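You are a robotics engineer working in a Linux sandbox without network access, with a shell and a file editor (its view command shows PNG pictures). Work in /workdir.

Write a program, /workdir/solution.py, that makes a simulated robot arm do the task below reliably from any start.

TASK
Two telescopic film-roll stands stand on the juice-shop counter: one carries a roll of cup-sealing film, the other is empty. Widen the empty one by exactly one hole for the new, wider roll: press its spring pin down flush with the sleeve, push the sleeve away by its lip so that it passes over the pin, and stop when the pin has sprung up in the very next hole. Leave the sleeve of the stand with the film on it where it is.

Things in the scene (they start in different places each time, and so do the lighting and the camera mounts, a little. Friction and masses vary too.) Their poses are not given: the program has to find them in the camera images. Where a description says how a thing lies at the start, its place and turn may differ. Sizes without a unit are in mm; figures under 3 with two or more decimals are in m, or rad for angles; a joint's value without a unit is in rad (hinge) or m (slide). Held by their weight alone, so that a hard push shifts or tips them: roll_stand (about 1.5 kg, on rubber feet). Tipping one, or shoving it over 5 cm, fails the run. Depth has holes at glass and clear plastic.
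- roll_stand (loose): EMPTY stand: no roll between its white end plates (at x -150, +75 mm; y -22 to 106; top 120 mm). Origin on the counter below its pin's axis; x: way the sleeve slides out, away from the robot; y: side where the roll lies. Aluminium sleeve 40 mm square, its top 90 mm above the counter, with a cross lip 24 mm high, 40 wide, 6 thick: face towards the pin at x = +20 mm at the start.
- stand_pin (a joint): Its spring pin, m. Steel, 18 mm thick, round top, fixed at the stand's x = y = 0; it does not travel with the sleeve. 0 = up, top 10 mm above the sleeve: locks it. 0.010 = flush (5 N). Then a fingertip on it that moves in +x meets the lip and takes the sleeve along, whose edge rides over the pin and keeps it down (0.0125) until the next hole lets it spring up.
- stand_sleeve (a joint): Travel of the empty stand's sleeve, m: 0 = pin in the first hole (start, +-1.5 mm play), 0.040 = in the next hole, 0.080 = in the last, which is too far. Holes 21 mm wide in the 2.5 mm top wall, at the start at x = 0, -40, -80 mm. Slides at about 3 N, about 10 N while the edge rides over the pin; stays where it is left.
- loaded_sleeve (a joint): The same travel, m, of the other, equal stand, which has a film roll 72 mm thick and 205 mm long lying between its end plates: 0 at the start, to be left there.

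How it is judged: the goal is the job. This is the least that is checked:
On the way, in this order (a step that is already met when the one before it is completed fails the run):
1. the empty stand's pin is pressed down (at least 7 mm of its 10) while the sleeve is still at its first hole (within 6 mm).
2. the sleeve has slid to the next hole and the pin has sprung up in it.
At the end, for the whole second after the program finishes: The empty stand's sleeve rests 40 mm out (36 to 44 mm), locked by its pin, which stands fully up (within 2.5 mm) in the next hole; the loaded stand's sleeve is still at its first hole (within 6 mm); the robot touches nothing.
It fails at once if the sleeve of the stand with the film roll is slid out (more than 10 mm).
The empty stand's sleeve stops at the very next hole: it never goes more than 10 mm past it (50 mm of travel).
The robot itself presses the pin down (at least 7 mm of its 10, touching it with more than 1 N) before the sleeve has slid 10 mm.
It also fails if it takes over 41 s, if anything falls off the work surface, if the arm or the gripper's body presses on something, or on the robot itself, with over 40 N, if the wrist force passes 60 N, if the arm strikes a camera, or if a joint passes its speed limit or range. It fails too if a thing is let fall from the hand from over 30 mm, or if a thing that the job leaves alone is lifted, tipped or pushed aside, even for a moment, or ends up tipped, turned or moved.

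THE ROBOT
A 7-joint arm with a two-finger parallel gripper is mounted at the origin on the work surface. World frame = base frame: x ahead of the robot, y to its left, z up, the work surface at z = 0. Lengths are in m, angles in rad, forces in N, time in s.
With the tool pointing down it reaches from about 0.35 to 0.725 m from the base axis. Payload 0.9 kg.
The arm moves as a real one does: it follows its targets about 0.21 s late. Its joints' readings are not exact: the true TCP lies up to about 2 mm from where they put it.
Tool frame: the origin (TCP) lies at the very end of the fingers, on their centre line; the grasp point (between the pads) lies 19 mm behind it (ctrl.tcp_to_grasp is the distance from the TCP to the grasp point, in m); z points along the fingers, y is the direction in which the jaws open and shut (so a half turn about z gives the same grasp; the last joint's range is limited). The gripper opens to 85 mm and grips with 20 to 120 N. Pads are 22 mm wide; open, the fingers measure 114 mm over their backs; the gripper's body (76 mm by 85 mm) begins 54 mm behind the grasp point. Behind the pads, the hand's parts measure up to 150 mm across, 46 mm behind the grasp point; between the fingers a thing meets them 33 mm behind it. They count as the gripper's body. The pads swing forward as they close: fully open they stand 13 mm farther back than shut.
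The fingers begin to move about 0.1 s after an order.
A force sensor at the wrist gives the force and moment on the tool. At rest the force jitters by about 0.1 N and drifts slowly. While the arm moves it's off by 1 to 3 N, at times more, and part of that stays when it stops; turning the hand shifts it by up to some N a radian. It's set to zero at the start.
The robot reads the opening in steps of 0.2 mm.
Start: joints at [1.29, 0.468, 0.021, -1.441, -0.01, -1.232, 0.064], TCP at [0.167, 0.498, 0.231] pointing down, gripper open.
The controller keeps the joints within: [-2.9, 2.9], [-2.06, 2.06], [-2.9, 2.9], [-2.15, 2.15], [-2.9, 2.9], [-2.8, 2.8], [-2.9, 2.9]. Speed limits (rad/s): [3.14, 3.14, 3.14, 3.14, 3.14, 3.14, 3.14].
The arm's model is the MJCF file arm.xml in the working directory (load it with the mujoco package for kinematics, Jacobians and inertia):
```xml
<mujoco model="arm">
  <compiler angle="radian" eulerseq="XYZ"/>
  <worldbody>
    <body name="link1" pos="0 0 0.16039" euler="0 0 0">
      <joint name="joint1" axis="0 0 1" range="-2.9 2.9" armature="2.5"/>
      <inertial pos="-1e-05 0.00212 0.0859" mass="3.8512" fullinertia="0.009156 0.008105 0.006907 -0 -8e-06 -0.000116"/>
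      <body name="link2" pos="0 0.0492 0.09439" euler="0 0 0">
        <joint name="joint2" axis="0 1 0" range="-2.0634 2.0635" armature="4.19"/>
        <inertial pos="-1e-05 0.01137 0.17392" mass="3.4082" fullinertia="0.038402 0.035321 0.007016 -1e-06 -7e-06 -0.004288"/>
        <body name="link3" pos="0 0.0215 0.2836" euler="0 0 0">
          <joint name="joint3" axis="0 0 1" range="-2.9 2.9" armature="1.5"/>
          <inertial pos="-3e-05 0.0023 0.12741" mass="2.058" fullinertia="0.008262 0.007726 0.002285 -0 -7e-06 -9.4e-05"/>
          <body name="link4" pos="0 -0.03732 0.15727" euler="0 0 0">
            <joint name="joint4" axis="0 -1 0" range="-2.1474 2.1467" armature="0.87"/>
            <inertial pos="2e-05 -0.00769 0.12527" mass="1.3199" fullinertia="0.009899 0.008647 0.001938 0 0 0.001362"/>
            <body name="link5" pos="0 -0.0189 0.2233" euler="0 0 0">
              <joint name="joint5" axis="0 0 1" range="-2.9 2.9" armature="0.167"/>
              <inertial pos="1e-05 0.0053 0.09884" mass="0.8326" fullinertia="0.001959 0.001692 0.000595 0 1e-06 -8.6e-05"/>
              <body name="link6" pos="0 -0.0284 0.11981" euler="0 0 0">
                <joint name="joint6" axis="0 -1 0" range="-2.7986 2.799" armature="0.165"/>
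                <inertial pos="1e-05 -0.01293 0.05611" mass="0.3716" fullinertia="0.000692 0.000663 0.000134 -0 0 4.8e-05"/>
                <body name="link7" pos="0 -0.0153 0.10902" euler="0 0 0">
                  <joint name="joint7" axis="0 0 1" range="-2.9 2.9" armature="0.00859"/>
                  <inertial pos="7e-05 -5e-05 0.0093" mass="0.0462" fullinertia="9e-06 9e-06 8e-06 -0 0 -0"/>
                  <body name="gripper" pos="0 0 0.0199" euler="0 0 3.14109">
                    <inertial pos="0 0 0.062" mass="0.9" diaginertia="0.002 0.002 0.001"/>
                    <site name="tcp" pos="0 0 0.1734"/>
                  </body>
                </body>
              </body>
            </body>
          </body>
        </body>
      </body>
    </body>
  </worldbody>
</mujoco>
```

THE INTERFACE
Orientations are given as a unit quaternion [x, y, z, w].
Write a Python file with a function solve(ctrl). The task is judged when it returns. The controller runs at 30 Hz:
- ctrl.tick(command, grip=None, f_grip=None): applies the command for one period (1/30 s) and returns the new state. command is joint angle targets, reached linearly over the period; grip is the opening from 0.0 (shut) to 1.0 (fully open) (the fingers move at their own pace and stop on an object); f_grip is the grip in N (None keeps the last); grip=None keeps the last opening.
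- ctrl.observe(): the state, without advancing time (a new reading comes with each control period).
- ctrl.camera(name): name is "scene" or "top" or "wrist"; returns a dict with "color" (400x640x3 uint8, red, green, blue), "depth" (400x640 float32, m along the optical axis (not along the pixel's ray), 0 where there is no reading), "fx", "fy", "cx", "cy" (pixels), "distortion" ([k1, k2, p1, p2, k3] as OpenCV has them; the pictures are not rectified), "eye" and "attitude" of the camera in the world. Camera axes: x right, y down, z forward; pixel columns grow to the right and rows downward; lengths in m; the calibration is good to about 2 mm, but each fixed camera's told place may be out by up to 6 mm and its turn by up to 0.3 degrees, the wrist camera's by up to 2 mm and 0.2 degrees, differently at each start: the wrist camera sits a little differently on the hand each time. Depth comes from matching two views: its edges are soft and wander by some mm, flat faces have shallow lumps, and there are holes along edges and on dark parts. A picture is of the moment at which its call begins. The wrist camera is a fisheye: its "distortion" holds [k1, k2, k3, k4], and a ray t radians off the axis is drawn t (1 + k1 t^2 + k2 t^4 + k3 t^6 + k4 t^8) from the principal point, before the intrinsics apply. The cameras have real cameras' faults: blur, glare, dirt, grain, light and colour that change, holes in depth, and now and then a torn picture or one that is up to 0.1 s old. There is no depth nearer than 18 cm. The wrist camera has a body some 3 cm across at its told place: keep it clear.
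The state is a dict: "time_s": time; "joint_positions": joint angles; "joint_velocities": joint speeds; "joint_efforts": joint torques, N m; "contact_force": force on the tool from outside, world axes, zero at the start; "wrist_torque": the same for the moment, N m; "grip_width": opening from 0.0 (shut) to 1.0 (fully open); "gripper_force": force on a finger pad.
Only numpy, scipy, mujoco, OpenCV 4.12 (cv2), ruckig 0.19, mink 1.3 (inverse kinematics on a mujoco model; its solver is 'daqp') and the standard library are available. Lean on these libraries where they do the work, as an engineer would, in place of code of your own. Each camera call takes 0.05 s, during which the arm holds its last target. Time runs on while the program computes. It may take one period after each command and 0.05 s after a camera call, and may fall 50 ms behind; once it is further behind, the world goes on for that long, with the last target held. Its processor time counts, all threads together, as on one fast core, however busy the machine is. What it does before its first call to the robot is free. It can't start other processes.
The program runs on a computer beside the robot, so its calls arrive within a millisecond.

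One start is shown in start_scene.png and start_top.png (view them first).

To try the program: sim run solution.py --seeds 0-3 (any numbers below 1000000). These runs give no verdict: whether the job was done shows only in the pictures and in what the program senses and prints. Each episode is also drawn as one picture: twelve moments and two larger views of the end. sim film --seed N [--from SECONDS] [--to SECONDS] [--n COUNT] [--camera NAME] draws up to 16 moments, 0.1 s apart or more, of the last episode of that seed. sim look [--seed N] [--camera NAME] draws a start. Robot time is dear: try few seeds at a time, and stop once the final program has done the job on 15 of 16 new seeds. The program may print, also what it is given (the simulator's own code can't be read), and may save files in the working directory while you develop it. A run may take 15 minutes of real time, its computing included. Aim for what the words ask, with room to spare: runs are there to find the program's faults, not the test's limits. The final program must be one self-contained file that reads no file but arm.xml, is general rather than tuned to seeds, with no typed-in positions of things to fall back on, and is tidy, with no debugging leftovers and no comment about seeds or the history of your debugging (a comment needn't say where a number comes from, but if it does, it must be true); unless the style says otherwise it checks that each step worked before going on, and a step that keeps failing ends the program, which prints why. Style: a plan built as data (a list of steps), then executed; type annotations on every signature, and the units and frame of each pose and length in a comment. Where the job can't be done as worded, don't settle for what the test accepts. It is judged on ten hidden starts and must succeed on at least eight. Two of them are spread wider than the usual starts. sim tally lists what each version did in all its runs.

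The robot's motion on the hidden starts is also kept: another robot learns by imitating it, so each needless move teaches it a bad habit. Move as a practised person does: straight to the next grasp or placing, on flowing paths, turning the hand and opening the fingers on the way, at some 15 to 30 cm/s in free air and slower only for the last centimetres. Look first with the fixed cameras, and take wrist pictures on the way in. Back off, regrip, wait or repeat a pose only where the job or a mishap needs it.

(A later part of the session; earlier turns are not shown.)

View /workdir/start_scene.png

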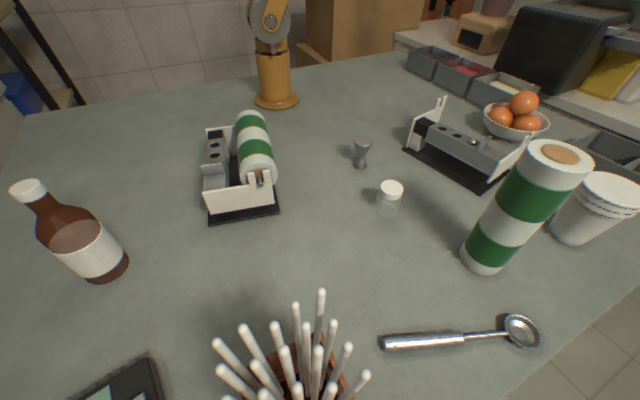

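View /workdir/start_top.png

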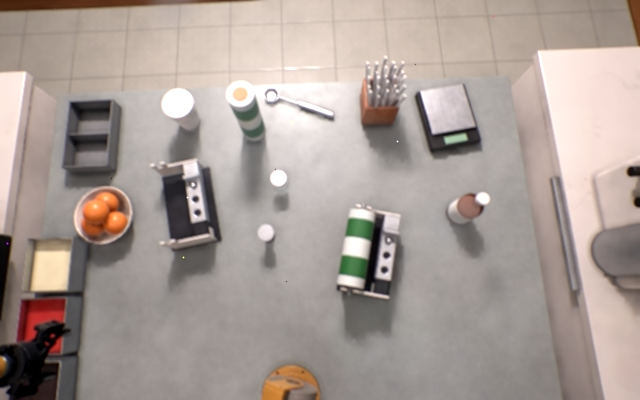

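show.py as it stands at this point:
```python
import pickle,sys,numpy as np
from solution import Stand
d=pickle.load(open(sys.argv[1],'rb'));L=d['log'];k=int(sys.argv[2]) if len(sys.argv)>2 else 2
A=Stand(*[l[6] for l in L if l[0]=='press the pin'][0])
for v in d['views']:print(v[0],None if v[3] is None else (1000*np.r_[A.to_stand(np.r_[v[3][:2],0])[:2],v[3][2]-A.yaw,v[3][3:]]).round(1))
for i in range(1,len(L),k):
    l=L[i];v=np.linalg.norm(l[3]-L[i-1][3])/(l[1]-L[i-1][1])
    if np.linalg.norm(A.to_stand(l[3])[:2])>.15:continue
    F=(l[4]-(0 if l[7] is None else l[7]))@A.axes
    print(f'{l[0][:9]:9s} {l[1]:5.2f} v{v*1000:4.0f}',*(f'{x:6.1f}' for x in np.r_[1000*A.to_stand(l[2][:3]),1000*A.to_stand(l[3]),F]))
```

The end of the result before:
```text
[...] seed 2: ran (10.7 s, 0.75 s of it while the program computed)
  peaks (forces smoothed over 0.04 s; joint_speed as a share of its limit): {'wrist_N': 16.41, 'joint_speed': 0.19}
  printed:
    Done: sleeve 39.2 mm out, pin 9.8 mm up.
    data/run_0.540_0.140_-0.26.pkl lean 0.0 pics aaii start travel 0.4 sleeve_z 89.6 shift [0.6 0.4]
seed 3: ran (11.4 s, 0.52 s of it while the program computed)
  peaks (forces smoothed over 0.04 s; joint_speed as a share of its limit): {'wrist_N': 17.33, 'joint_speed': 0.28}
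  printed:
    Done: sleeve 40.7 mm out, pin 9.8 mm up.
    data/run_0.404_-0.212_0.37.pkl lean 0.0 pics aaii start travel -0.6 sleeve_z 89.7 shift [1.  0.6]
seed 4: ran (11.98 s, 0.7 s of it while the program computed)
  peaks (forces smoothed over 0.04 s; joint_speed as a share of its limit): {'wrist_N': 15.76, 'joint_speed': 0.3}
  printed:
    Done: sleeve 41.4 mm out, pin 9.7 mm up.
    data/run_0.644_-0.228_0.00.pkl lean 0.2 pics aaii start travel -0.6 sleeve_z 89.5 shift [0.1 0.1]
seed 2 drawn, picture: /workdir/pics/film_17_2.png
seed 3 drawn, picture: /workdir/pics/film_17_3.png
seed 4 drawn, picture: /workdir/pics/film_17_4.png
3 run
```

```bash
cd /workdir; python show.py data/run_0.540*; python show.py data/run_0.404* 3;python show.py data/run_0.644* 3
```

View /workdir/pics/film_17_4.png

```text
approach [-0.1 -0.1 -1.5  0.3  9.9]
approach [ 0.1  0.1  1.5  0.5 10. ]
inspect [ 0.7  0.4 -5.9 39.   9.8]
inspect [ 0.5  0.4 -1.8 39.3  9.8]
approach   2.42 v 276  -75.9   49.0  217.9 -123.9   74.6  221.4   -2.1    0.4    0.4
approach   2.48 v 277  -59.6   39.9  217.4 -107.7   65.7  220.8   -0.7   -0.7    0.5
approach   2.55 v 277  -43.5   31.0  216.8  -91.6   56.7  220.3   -1.3   -1.1    1.2
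approach   2.62 v 276  -28.5   22.6  216.2  -75.5   47.7  219.8   -0.8    0.3    0.4
approach   2.68 v 271  -15.7   15.3  214.6  -59.6   38.9  219.3   -1.4   -0.9   -0.6
approach   2.75 v 257   -5.5    9.5  211.5  -44.4   30.4  218.5   -0.6    0.5   -1.4
approach   2.82 v 235    2.0    5.4  207.2  -30.5   22.4  217.2   -1.4   -1.5   -1.3
approach   2.98 v 109    6.8    2.8  202.6   -6.9    8.2  211.3    0.1   -0.9    0.2
approach   3.05 v  79    9.1    1.7  197.9   -2.3    6.1  209.0    0.1   -1.2    0.5
press the  3.17 v  69    9.4    1.4  193.1    3.3    3.4  203.4    0.1   -0.4    0.3
press the  3.23 v  60    8.4    1.0  187.4    5.8    2.7  200.2    0.1   -1.5   -0.3
press the  3.30 v  58    6.9    0.4  180.0    8.4    2.9  197.4    0.4   -0.9    0.7
press the  3.37 v  78    5.7    0.1  170.9    9.1    2.8  192.8   -0.2   -0.8    0.8
press the  3.43 v 108    5.4    0.0  161.0    8.3    2.1  186.2   -0.8    0.2    0.6
press the  3.50 v 125    5.4    0.0  151.0    7.2    1.4  178.2   -0.7   -0.1    0.6
press the  3.57 v 133    5.4    0.0  141.8    6.5    1.0  169.4   -0.5    0.3    0.5
press the  3.63 v 137    5.4    0.0  134.1    6.2    0.9  160.4   -0.5   -1.0    0.3
press the  3.70 v 133    5.4    0.0  128.6    5.9    0.7  151.4   -0.0   -1.1    0.3
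press the  3.77 v 118    5.4    0.0  125.0    5.7    0.6  143.2   -1.3    0.3   -0.2
press the  3.83 v  98    5.4    0.0  122.4    5.5    0.4  136.3   -0.9   -0.3    0.5
press the  3.90 v  75    5.4    0.0  120.1    5.4    0.3  131.0   -0.2    0.4   -0.3
press the  3.97 v  57    5.4    0.0  117.7    5.4    0.2  126.9    0.3    0.5   -0.6
press the  4.03 v  46    5.4    0.0  115.4    5.5    0.2  123.7    1.0    0.1   -0.9
press the  4.10 v  41    5.4    0.0  113.1    5.6    0.1  120.9    0.3   -0.1   -0.5
press the  4.17 v  39    5.4    0.0  110.7    5.6    0.1  118.3   -0.9    0.1   -0.3
press the  4.23 v  38    5.4    0.0  108.4    5.6    0.1  115.7    0.0    0.2   -0.4
press the  4.30 v  37    5.4    0.0  106.1    5.5    0.1  113.3    0.5    0.4   -0.5
press the  4.37 v  37    5.4    0.0  103.7    5.5    0.1  110.8   -0.4    0.1   -0.4
press the  4.43 v  36    5.4    0.0  101.4    5.5    0.0  108.4    0.1    0.0   -0.3
press the  4.50 v  36    5.4    0.0   99.1    5.5    0.0  106.1   -0.5    0.3    0.5
press the  4.57 v  35    5.4    0.0   96.8    5.4    0.0  103.7    0.8    0.3   -0.4
press the  4.63 v  35    5.4    0.0   95.0    5.4    0.0  101.3    0.1   -0.3    0.3
press the  4.70 v  31    5.4    0.0   94.1    5.4    0.0   99.2    0.1   -0.5    2.5
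press the  4.77 v  23    5.4    0.0   93.5    5.5    0.0   97.5   -0.1   -0.0    2.3
press the  4.83 v  19    5.4    0.0   92.9    5.5    0.0   96.1   -0.2   -0.0    2.7
press the  4.90 v  15    5.4    0.0   92.3    5.5    0.0   95.1   -0.5   -0.5    3.0
press the  4.97 v  12    5.4    0.0   91.7    5.5    0.0   94.2   -0.9   -0.7    3.2
press the  5.03 v  11    5.4    0.0   91.1    5.5    0.0   93.4   -1.0   -0.4    3.1
press the  5.10 v  10    5.4    0.0   90.5    5.5    0.0   92.7   -0.4   -0.6    3.2
press the  5.17 v  10    5.4    0.0   89.9    5.5    0.1   92.0   -0.7   -0.9    3.6
press the  5.23 v  10    5.4    0.0   89.3    5.5    0.0   91.4   -0.6   -0.6    3.8
press the  5.30 v  10    5.4    0.0   88.7    5.5    0.0   90.7   -1.0   -0.3    3.9
press the  5.37 v   9    5.4    0.0   88.1    5.5    0.0   90.1   -1.0   -0.2    4.1
press the  5.43 v   6    5.4    0.0   87.5    5.5    0.0   89.6   -1.9   -0.6    8.8
push over  5.50 v   0    5.5   -0.0   89.6    5.6    0.0   89.5   -2.7   -1.1   10.4
push over  5.57 v   0    6.4    0.0   89.6    5.6    0.1   89.5   -2.6   -1.0   10.4
push over  5.63 v   1    7.6    0.0   89.6    5.6    0.0   89.5   -3.1   -0.4   10.6
push over  5.70 v   1    8.8   -0.0   89.6    5.6   -0.0   89.5   -3.6   -0.1   11.8
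push over  5.77 v   2   10.0    0.0   89.6    5.7   -0.0   89.4   -5.3   -0.0   13.7
push over  5.83 v   3   11.2    0.0   89.6    5.9   -0.0   89.4   -7.2    0.2   14.6
push over  5.90 v  13   12.4    0.0   89.6    6.6   -0.0   89.4   -6.9   -0.5   14.6
push over  5.97 v  18   13.6   -0.0   89.6    7.7    0.0   89.4   -7.4   -0.1   14.3
push over  6.03 v  19   14.8    0.0   89.6    8.9   -0.0   89.4   -7.0   -0.0   14.5
push over  6.10 v  21   16.0    0.0   89.6   10.3    0.0   89.4   -6.2   -0.3   12.9
push over  6.17 v  14   17.2    0.0   89.6   11.2   -0.0   89.3   -7.4    0.1   14.2
push over  6.23 v  19   18.4    0.0   89.6   12.3   -0.0   89.3   -6.9   -0.7   13.8
push over  6.30 v  23   19.6    0.0   89.6   13.8    0.0   89.3   -5.0   -1.0   12.8
push over  6.37 v  25   20.8    0.0   89.6   15.4    0.0   89.4   -4.6   -0.1   11.8
push over  6.43 v  23   22.0    0.0   89.6   17.0   -0.0   89.4   -3.4   -0.6   11.1
push over  6.50 v  19   23.2    0.0   89.6   18.3   -0.0   89.4   -3.5   -0.9   11.3
push over  6.57 v  18   24.4    0.0   89.6   19.6   -0.0   89.4   -3.2   -0.5   11.0
push over  6.63 v  18   25.6    0.0   89.6   20.8   -0.0   89.4   -3.8   -1.0   11.1
push over  6.70 v  18   26.8    0.0   89.6   22.0   -0.0   89.4   -3.4   -0.4   10.8
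push to t  6.77 v  18   28.0   -0.0   89.6   23.2   -0.0   89.4   -3.0   -0.3   11.1
push to t  6.83 v  18   29.7   -0.1   89.9   24.4   -0.0   89.4   -3.2   -0.6   11.3
push to t  6.90 v  19   31.6   -0.0   90.2   25.6   -0.0   89.4   -3.7   -0.5   10.8
push to t  6.97 v  21   33.6    0.0   90.5   27.0   -0.1   89.4   -3.6   -0.1    9.6
push to t  7.03 v  24   35.6    0.1   90.8   28.5   -0.1   89.5   -3.7    0.5    8.6
push to t  7.10 v  23   37.5    0.1   91.1   30.1   -0.1   89.5   -3.6    0.0    8.2
push to t  7.17 v  25   39.5    0.1   91.5   31.8   -0.1   89.5   -3.3    0.2    7.0
push to t  7.23 v  26   41.5    0.2   91.8   33.5   -0.1   89.6   -3.5   -0.0    6.1
push to t  7.30 v  29   43.4    0.2   92.1   35.4   -0.1   89.6   -2.6   -0.0    4.6
push to t  7.37 v  32   45.4    0.2   92.4   37.4   -0.1   89.7   -2.0    0.3    1.7
push to t  7.43 v  43   47.3    0.3   92.7   40.2   -0.2   90.0    0.4   -0.7   -0.0
push to t  7.50 v  36   49.3    0.3   93.0   42.6   -0.2   90.6    0.5   -0.1   -0.3
push to t  7.57 v  33   50.6    0.2   93.4   44.6   -0.2   91.2    0.4   -0.2    0.1
push to t  7.63 v  35   51.0    0.0   93.6   46.9    0.1   91.9    0.5   -0.3   -0.2
push to t  7.70 v  15   51.0   -0.0   93.6   48.4    0.2   92.4   -2.3    0.3   -1.9
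push to t  7.77 v   6   51.0   -0.0   93.6   48.6    0.1   92.4   -2.5    0.2   -1.2
push to t  7.83 v   5   51.0   -0.0   93.6   49.0    0.2   92.4   -2.4   -0.7   -2.1
push to t  7.90 v   4   51.0   -0.0   93.6   49.3    0.2   92.4   -2.6   -1.0   -2.8
withdraw   7.97 v   6   51.0   -0.0   93.6   49.6    0.2   92.6   -2.4   -1.2   -2.4
withdraw   8.03 v   6   50.7   -0.0   94.1   49.9    0.4   92.8   -2.4   -1.1   -2.2
withdraw   8.10 v   3   49.8   -0.0   95.9   50.1    0.5   93.0   -2.1   -0.6   -2.2
withdraw   8.17 v   1   47.7   -0.0   99.8   50.2    0.5   93.1   -1.7    0.3   -2.0
withdraw   8.23 v  14   44.5   -0.0  105.9   50.2    0.1   93.5   -0.4    0.2   -1.3
withdraw   8.30 v  59   40.3   -0.0  113.7   50.2   -0.8   96.4   -0.0   -0.0   -0.9
withdraw   8.37 v  93   35.7   -0.0  122.4   49.3   -1.1  102.1    0.6   -0.5   -0.4
withdraw   8.43 v 120   31.0   -0.0  131.2   45.9   -1.0  108.8    1.2   -0.7   -0.9
withdraw   8.50 v 136   26.3   -0.0  140.0   41.3   -0.7  116.3    0.9   -1.1   -0.7
withdraw   8.57 v 143   21.6   -0.0  148.9   36.4   -0.3  124.4    0.9   -0.3   -1.0
withdraw   8.63 v 147   16.9   -0.0  157.6   31.6    0.0  132.9    1.0   -0.4   -1.0
withdraw   8.70 v 148   12.6   -0.0  165.8   26.7    0.2  141.5    0.9   -0.1   -0.5
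withdraw   8.77 v 145    9.0   -0.0  172.4   22.0    0.3  150.0    0.3   -0.1   -0.8
withdraw   8.83 v 136    6.7   -0.0  176.9   17.6    0.3  158.1   -0.3   -1.0    0.1
withdraw   8.90 v 117    5.4   -0.0  179.2   13.7    0.3  165.3    0.1    0.2    0.5
withdraw   8.97 v  89    5.0   -0.0  179.9   10.7    0.2  170.9   -0.2   -0.4   -0.3
withdraw   9.03 v  60    5.0   -0.0  180.0    8.6    0.0  174.8   -0.2   -0.2   -0.1
inspect    9.28 v   7    5.0   -0.0  180.0    5.6   -0.8  179.2    0.4   -0.4   -0.3
inspect    9.35 v   4    5.0   -0.0  180.0    5.4   -0.9  179.4    0.4   -0.1   -0.2
approach [ 0.1 -0.1  1.8 -1.1  9.7]
approach [-0.1  0.1 -1.8 -0.1  9.5]
inspect [ 1.1  0.6  6.  40.6  9.7]
inspect [ 1.   0.6  7.8 40.8  9.8]
approach   3.18 v 278    8.3   89.4  217.1   10.7  145.8  219.5   -0.7    0.4   -0.8
approach   3.28 v 279    7.4   61.9  216.5    9.6  118.0  219.0    1.2   -1.1   -0.4
approach   3.38 v 275    6.8   37.2  215.8    8.5   90.4  218.6   -1.3   -0.9   -0.3
approach   3.48 v 256    7.6   17.2  213.2    7.7   64.1  218.0   -0.2    0.3    0.8
approach   3.58 v 223    8.0    2.7  207.3    7.4   40.7  216.5   -1.0   -0.0    0.6
approach   3.78 v 102    6.5   -5.8  200.3    6.6    9.9  209.0    0.4   -0.9    0.4
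press the  3.93 v  82    5.3   -9.1  193.3    6.3   -0.6  202.7    0.5   -0.1    0.6
press the  4.03 v  61    4.6   -7.8  185.1    5.9   -5.1  198.0   -0.1   -0.8   -0.0
press the  4.13 v  64    3.8   -3.8  173.3    6.8   -8.4  193.1    0.6   -0.9    0.1
press the  4.23 v 110    4.1   -0.6  158.7    5.8   -6.9  183.8    1.1   -0.4   -0.2
press the  4.33 v 128    4.4   -0.0  144.2    4.2   -4.9  171.7   -0.7   -1.4   -0.7
press the  4.43 v 136    4.4   -0.0  132.7    3.8   -3.4  158.4   -0.3    0.1    0.5
press the  4.53 v 123    4.4   -0.0  125.8    3.7   -2.4  145.6   -0.2    0.7   -0.7
press the  4.63 v  93    4.4   -0.0  121.9    3.5   -1.8  135.3   -0.7    0.3   -0.3
press the  4.73 v  63    4.4   -0.0  118.4    3.8   -1.1  128.1    0.9   -0.5   -0.3
press the  4.83 v  46    4.4   -0.0  114.9    4.1   -0.7  123.1    0.7    0.1   -0.5
press the  4.93 v  40    4.4   -0.0  111.4    4.3   -0.5  119.0    0.7   -0.5   -0.1
press the  5.03 v  38    4.4   -0.0  107.9    4.4   -0.3  115.2    0.8   -0.7   -0.3
press the  5.13 v  37    4.4   -0.0  104.4    4.4   -0.2  111.5    1.0   -0.8    0.2
press the  5.23 v  36    4.4   -0.0  100.9    4.4   -0.1  107.9    0.1   -1.1    0.4
press the  5.33 v  35    4.4   -0.0   97.4    4.4   -0.1  104.4    0.3    0.1    0.4
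press the  5.43 v  35    4.4   -0.0   94.7    4.4   -0.0  100.8    0.0    0.1    0.4
press the  5.53 v  26    4.4   -0.0   93.7    4.5   -0.1   97.8   -0.2    0.6    2.3
press the  5.63 v  18    4.4   -0.0   92.8    4.5   -0.1   95.7   -0.3    0.5    3.1
press the  5.73 v  13    4.4   -0.0   91.9    4.5   -0.1   94.3   -0.5    0.7    3.8
press the  5.83 v  11    4.4   -0.0   91.0    4.5   -0.1   93.2   -0.4    0.6    3.7
press the  5.93 v  10    4.4   -0.0   90.1    4.5   -0.1   92.1   -0.4    1.1    4.0
press the  6.03 v   9    4.4   -0.0   89.2    4.5   -0.1   91.2   -0.6    0.8    4.3
press the  6.13 v  10    4.4   -0.0   88.3    4.5   -0.0   90.2   -0.7    0.4    4.5
push over  6.23 v   3    4.4   -0.0   89.7    4.5   -0.1   89.6   -1.7    2.0   12.7
push over  6.33 v   0    5.4   -0.0   89.7    4.5   -0.1   89.6   -1.8    2.2   13.2
push over  6.43 v   0    7.2    0.0   89.7    4.5   -0.1   89.6   -2.2    1.9   13.2
push over  6.53 v   2    9.0    0.0   89.7    4.6   -0.1   89.5   -4.5    0.8   14.3
push over  6.63 v   3   10.8   -0.0   89.7    4.9   -0.0   89.6   -6.7   -0.1   15.1
push over  6.73 v  15   12.6   -0.0   89.7    6.0   -0.0   89.5   -6.9    0.2   15.4
push over  6.83 v  18   14.4   -0.0   89.7    7.7   -0.0   89.5   -6.7    0.5   14.9
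push over  6.93 v  19   16.2   -0.0   89.7    9.7   -0.1   89.5   -5.7    0.7   14.0
push over  7.03 v  10   18.0    0.0   89.7   10.9    0.0   89.5   -8.7   -0.7   15.3
push over  7.13 v  20   19.8   -0.0   89.7   12.8   -0.1   89.5   -6.2    0.5   14.0
push over  7.23 v  22   21.6    0.0   89.7   15.0   -0.1   89.5   -4.6    1.2   13.7
push over  7.33 v  21   23.4    0.0   89.7   17.1   -0.1   89.5   -4.5    1.8   13.5
push over  7.43 v  18   25.2   -0.0   89.7   19.0   -0.1   89.5   -3.8    1.8   12.9
push over  7.53 v  18   27.0   -0.0   89.7   20.8   -0.1   89.5   -3.5    1.4   13.0
push to t  7.63 v  18   28.9    0.0   89.7   22.6   -0.1   89.5   -3.7    2.0   13.1
push to t  7.73 v  18   31.5    0.0   90.1   24.4   -0.1   89.5   -4.0    1.4   12.9
push to t  7.83 v  21   34.4   -0.0   90.6   26.4   -0.1   89.6   -4.1    0.7   10.9
push to t  7.93 v  24   37.4   -0.1   91.1   28.7   -0.0   89.6   -4.3    0.8    8.7
push to t  8.03 v  27   40.3   -0.1   91.6   31.4   -0.0   89.7   -4.2   -0.7    5.7
push to t  8.13 v  31   43.2   -0.2   92.1   34.2    0.1   89.8   -2.9   -0.5    2.0
push to t  8.23 v  29   46.2   -0.3   92.6   38.2    0.3   90.2   -3.3   -1.0   -2.1
push to t  8.33 v  43   49.1   -0.3   93.1   41.6    0.4   90.8   -1.3    0.1   -1.1
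push to t  8.43 v  46   50.9   -0.1   93.6   46.5   -0.2   92.3   -0.0   -0.5    0.5
push to t  8.53 v  18   51.0   -0.0   93.7   48.3    0.2   92.6   -2.7   -1.6   -2.2
push to t  8.63 v  12   51.0   -0.0   93.7   49.7    0.4   92.9   -2.8   -1.0   -2.6
push to t  8.73 v   7   51.0   -0.0   93.7   50.2    0.7   93.0   -3.8   -1.2   -3.5
withdraw   8.83 v   5   50.9   -0.0   93.8   50.6    1.0   93.0   -4.1   -0.7   -3.8
withdraw   8.93 v   2   49.8   -0.0   96.0   50.9    1.2   93.1   -3.9   -0.5   -3.9
withdraw   9.03 v   4   46.2   -0.0  102.7   50.9    1.1   93.4   -1.5    0.2   -2.0
withdraw   9.13 v  52   40.3   -0.0  113.8   50.5    1.4   96.6    0.2   -0.0   -1.2
withdraw   9.23 v 106   33.3   -0.0  126.9   47.6    1.3  104.9    0.4    0.6   -0.8
withdraw   9.33 v 138   26.2   -0.0  140.1   42.1   -0.1  116.6   -0.9   -0.8   -0.1
withdraw   9.43 v 147   19.2   -0.0  153.4   35.1   -0.9  129.3   -1.0    0.2    0.2
withdraw   9.53 v 148   12.5   -0.0  165.9   27.3   -0.7  141.8   -0.6   -0.1    0.7
withdraw   9.63 v 141    7.7   -0.0  175.0   19.6   -0.3  154.0   -0.7    0.5    0.6
withdraw   9.73 v 115    5.4   -0.0  179.2   12.7    0.4  164.4   -0.3   -0.6    0.6
withdraw   9.83 v  75    5.0   -0.0  180.0    8.0    0.7  171.9   -0.6   -0.1    0.3
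inspect    9.98 v  25    5.0   -0.0  180.0    5.2    0.1  177.6   -0.4   -0.3   -0.4
approach [ 0.1 -0.  -3.  -1.   9.9]
approach [-0.1  0.   3.  -0.3 10.3]
inspect [ 0.3  0.1  1.3 41.1  9.6]
inspect [-0.2  0.2  1.3 41.7  9.8]
approach   3.78 v 282  -42.1   57.1  216.3  -71.3  105.2  220.1   -0.1    1.3    0.2
approach   3.88 v 280  -28.5   34.9  215.7  -56.7   81.3  219.8   -1.4    0.9   -1.3
approach   3.98 v 269  -16.4   17.1  213.1  -42.4   58.0  219.4   -0.6   -0.7   -0.2
approach   4.08 v 238   -8.1    4.4  207.2  -29.1   36.9  218.0    0.2    0.8   -1.3
approach   4.23 v 141   -4.6   -3.0  200.2  -15.1   13.9  212.1    1.1   -0.1   -0.6
press the  4.38 v  82   -4.0   -5.4  193.1   -8.1    2.0  205.0    0.2    0.6   -0.1
press the  4.48 v  63   -3.6   -3.8  183.9   -6.3   -1.5  199.6    0.2    0.9   -0.3
press the  4.58 v  74   -0.9   -1.1  170.9   -3.8   -3.0  193.3    0.5    1.7   -0.3
press the  4.68 v 114    2.7    0.0  156.0   -2.2   -4.1  183.7    0.5    0.1    0.2
press the  4.78 v 145    4.3    0.0  141.8   -0.3   -3.4  170.3    0.0   -0.2    1.9
press the  4.88 v 148    4.4    0.0  131.1    2.1   -1.8  155.6    0.7    1.4    0.5
press the  4.98 v 121    4.4    0.0  125.0    3.2   -0.8  142.5   -0.2    1.2   -0.2
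press the  5.08 v  83    4.4    0.0  121.2    3.7   -0.3  133.0    0.5    2.3   -0.1
press the  5.18 v  54    4.4    0.0  117.7    4.1   -0.2  126.8   -0.2   -1.3   -0.1
press the  5.28 v  42    4.4    0.0  114.2    4.3   -0.1  122.3   -0.3   -1.2    0.4
press the  5.38 v  39    4.4    0.0  110.7    4.4   -0.2  118.3   -0.8   -1.4    0.2
press the  5.48 v  38    4.4    0.0  107.2    4.4   -0.2  114.5   -0.1   -1.8   -0.1
press the  5.58 v  36    4.4    0.0  103.7    4.4   -0.1  110.9   -0.0   -0.9    0.6
press the  5.68 v  36    4.4    0.0  100.2    4.4   -0.1  107.3   -0.0   -0.8    0.5
press the  5.78 v  35    4.4    0.0   96.8    4.3   -0.1  103.7   -0.4   -0.4    0.2
press the  5.88 v  34    4.4    0.0   94.5    4.3   -0.1  100.2   -0.6   -0.4   -0.4
press the  5.98 v  21    4.4    0.0   93.5    4.4   -0.2   97.6   -0.7   -0.2    2.1
press the  6.08 v  17    4.4    0.0   92.6    4.4   -0.2   95.8   -1.0    0.2    2.7
press the  6.18 v  13    4.4    0.0   91.7    4.4   -0.2   94.4   -1.1    0.3    3.0
press the  6.28 v  11    4.4    0.0   90.8    4.4   -0.2   93.2   -1.5    0.2    3.4
press the  6.38 v  10    4.4    0.0   89.9    4.4   -0.2   92.2   -0.9    0.1    3.6
press the  6.48 v  10    4.4    0.0   89.0    4.4   -0.2   91.2   -1.3    0.3    3.8
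press the  6.58 v   9    4.4    0.0   88.1    4.4   -0.2   90.2   -1.3    0.5    4.0
press the  6.68 v   3    4.4    0.0   87.2    4.4   -0.2   89.5   -2.1    0.8    8.2
push over  6.78 v   0    4.9    0.0   89.5    4.4   -0.2   89.5   -2.7    1.0    8.3
push over  6.88 v   1    6.6    0.0   89.5    4.4   -0.2   89.5   -2.6    1.0    8.4
push over  6.98 v   1    8.4    0.0   89.5    4.5   -0.2   89.5   -3.8    1.8   10.3
push over  7.08 v   3   10.2   -0.0   89.5    4.7   -0.3   89.4   -6.7    3.0   11.7
push over  7.18 v  14   12.0    0.0   89.5    5.5   -0.3   89.4   -7.6    3.3   12.4
push over  7.28 v  20   13.8    0.0   89.5    7.4   -0.3   89.4   -6.8    3.1   12.2
push over  7.38 v  21   15.6   -0.0   89.5    9.7   -0.3   89.4   -6.7    2.5   11.1
push over  7.48 v   9   17.4    0.0   89.5   10.7   -0.4   89.4   -9.2    3.0   12.8
push over  7.58 v  25   19.2    0.0   89.5   12.8   -0.4   89.4   -7.0    3.4   11.3
push over  7.68 v  26   21.0   -0.0   89.5   15.5   -0.4   89.4   -4.3    2.7   10.2
push over  7.78 v  20   22.8    0.0   89.5   17.7   -0.4   89.4   -4.0    2.2    9.8
push over  7.88 v  18   24.6    0.0   89.5   19.5   -0.4   89.4   -3.2    2.4    9.8
push over  7.98 v  18   26.4   -0.0   89.5   21.3   -0.4   89.4   -4.2    2.8    9.5
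push to t  8.08 v  18   28.2    0.0   89.5   23.1   -0.4   89.4   -4.2    2.0    9.3
push to t  8.18 v  19   30.8    0.0   90.0   25.0   -0.4   89.4   -4.1    1.8    9.3
push to t  8.28 v  19   33.7   -0.0   90.5   27.0   -0.4   89.4   -3.5    2.9    9.5
push to t  8.38 v  48   36.7   -0.0   90.9   29.6   -0.5   89.2   -5.5    4.3   15.0
push to t  8.48 v  37   39.7   -0.0   91.4   34.1   -0.4   89.1   -4.0    1.5   12.3
push to t  8.58 v  31   42.6   -0.0   91.9   37.3   -0.3   89.0   -2.7   -1.2    8.4
push to t  8.68 v  49   45.6   -0.1   92.4   41.3   -0.2   89.0    3.9   -2.1    3.3
push to t  8.78 v   9   48.5   -0.1   92.8   42.9   -0.1   88.7   -2.3   -0.9    6.1
push to t  8.88 v  23   50.7   -0.1   93.3   44.7   -0.0   88.6   -2.9   -0.9    4.3
push to t  8.98 v  10   51.0    0.0   93.5   46.4    0.0   88.6   -4.6   -1.4    3.0
push to t  9.08 v  42   51.0    0.0   93.5   48.3    0.6   89.1   -0.5   -0.5    0.4
push to t  9.18 v  19   51.0    0.0   93.5   50.7    1.9   90.6   -0.6    0.4   -0.2
withdraw   9.28 v  10   50.9    0.0   93.7   50.8    1.6   91.5   -0.6    0.1   -1.2
withdraw   9.38 v   9   49.8    0.0   95.8   50.8    1.2   92.3   -1.0    0.2   -1.1
withdraw   9.48 v  15   46.2    0.0  102.5   50.6    0.9   93.3    0.5   -0.1   -0.1
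withdraw   9.58 v  57   40.3    0.0  113.6   47.3    1.1   96.2   -0.2   -0.1   -0.2
withdraw   9.68 v  97   33.3    0.0  126.8   43.9    0.8  103.9   -0.2   -0.5    0.0
withdraw   9.78 v 125   26.3    0.0  140.0   38.8    0.5  114.3    0.1   -0.5    0.4
withdraw   9.88 v 140   19.2    0.0  153.2   32.5   -0.1  126.3   -1.6   -0.7    0.3
withdraw   9.98 v 145   12.6    0.0  165.7   25.9   -0.3  139.0   -0.7   -1.6    0.6
withdraw  10.08 v 141    7.7    0.0  174.9   19.3   -0.4  151.8   -1.4   -0.1   -0.7
withdraw  10.18 v 118    5.4    0.0  179.2   13.6   -0.5  163.1   -0.6    0.3    0.1
withdraw  10.28 v  82    5.0    0.0  180.0    9.5   -0.6  171.5   -0.2   -0.2   -0.4
inspect   10.57 v  12    5.0    0.0  180.0    5.4   -0.3  180.5   -0.1   -0.1   -0.5
```

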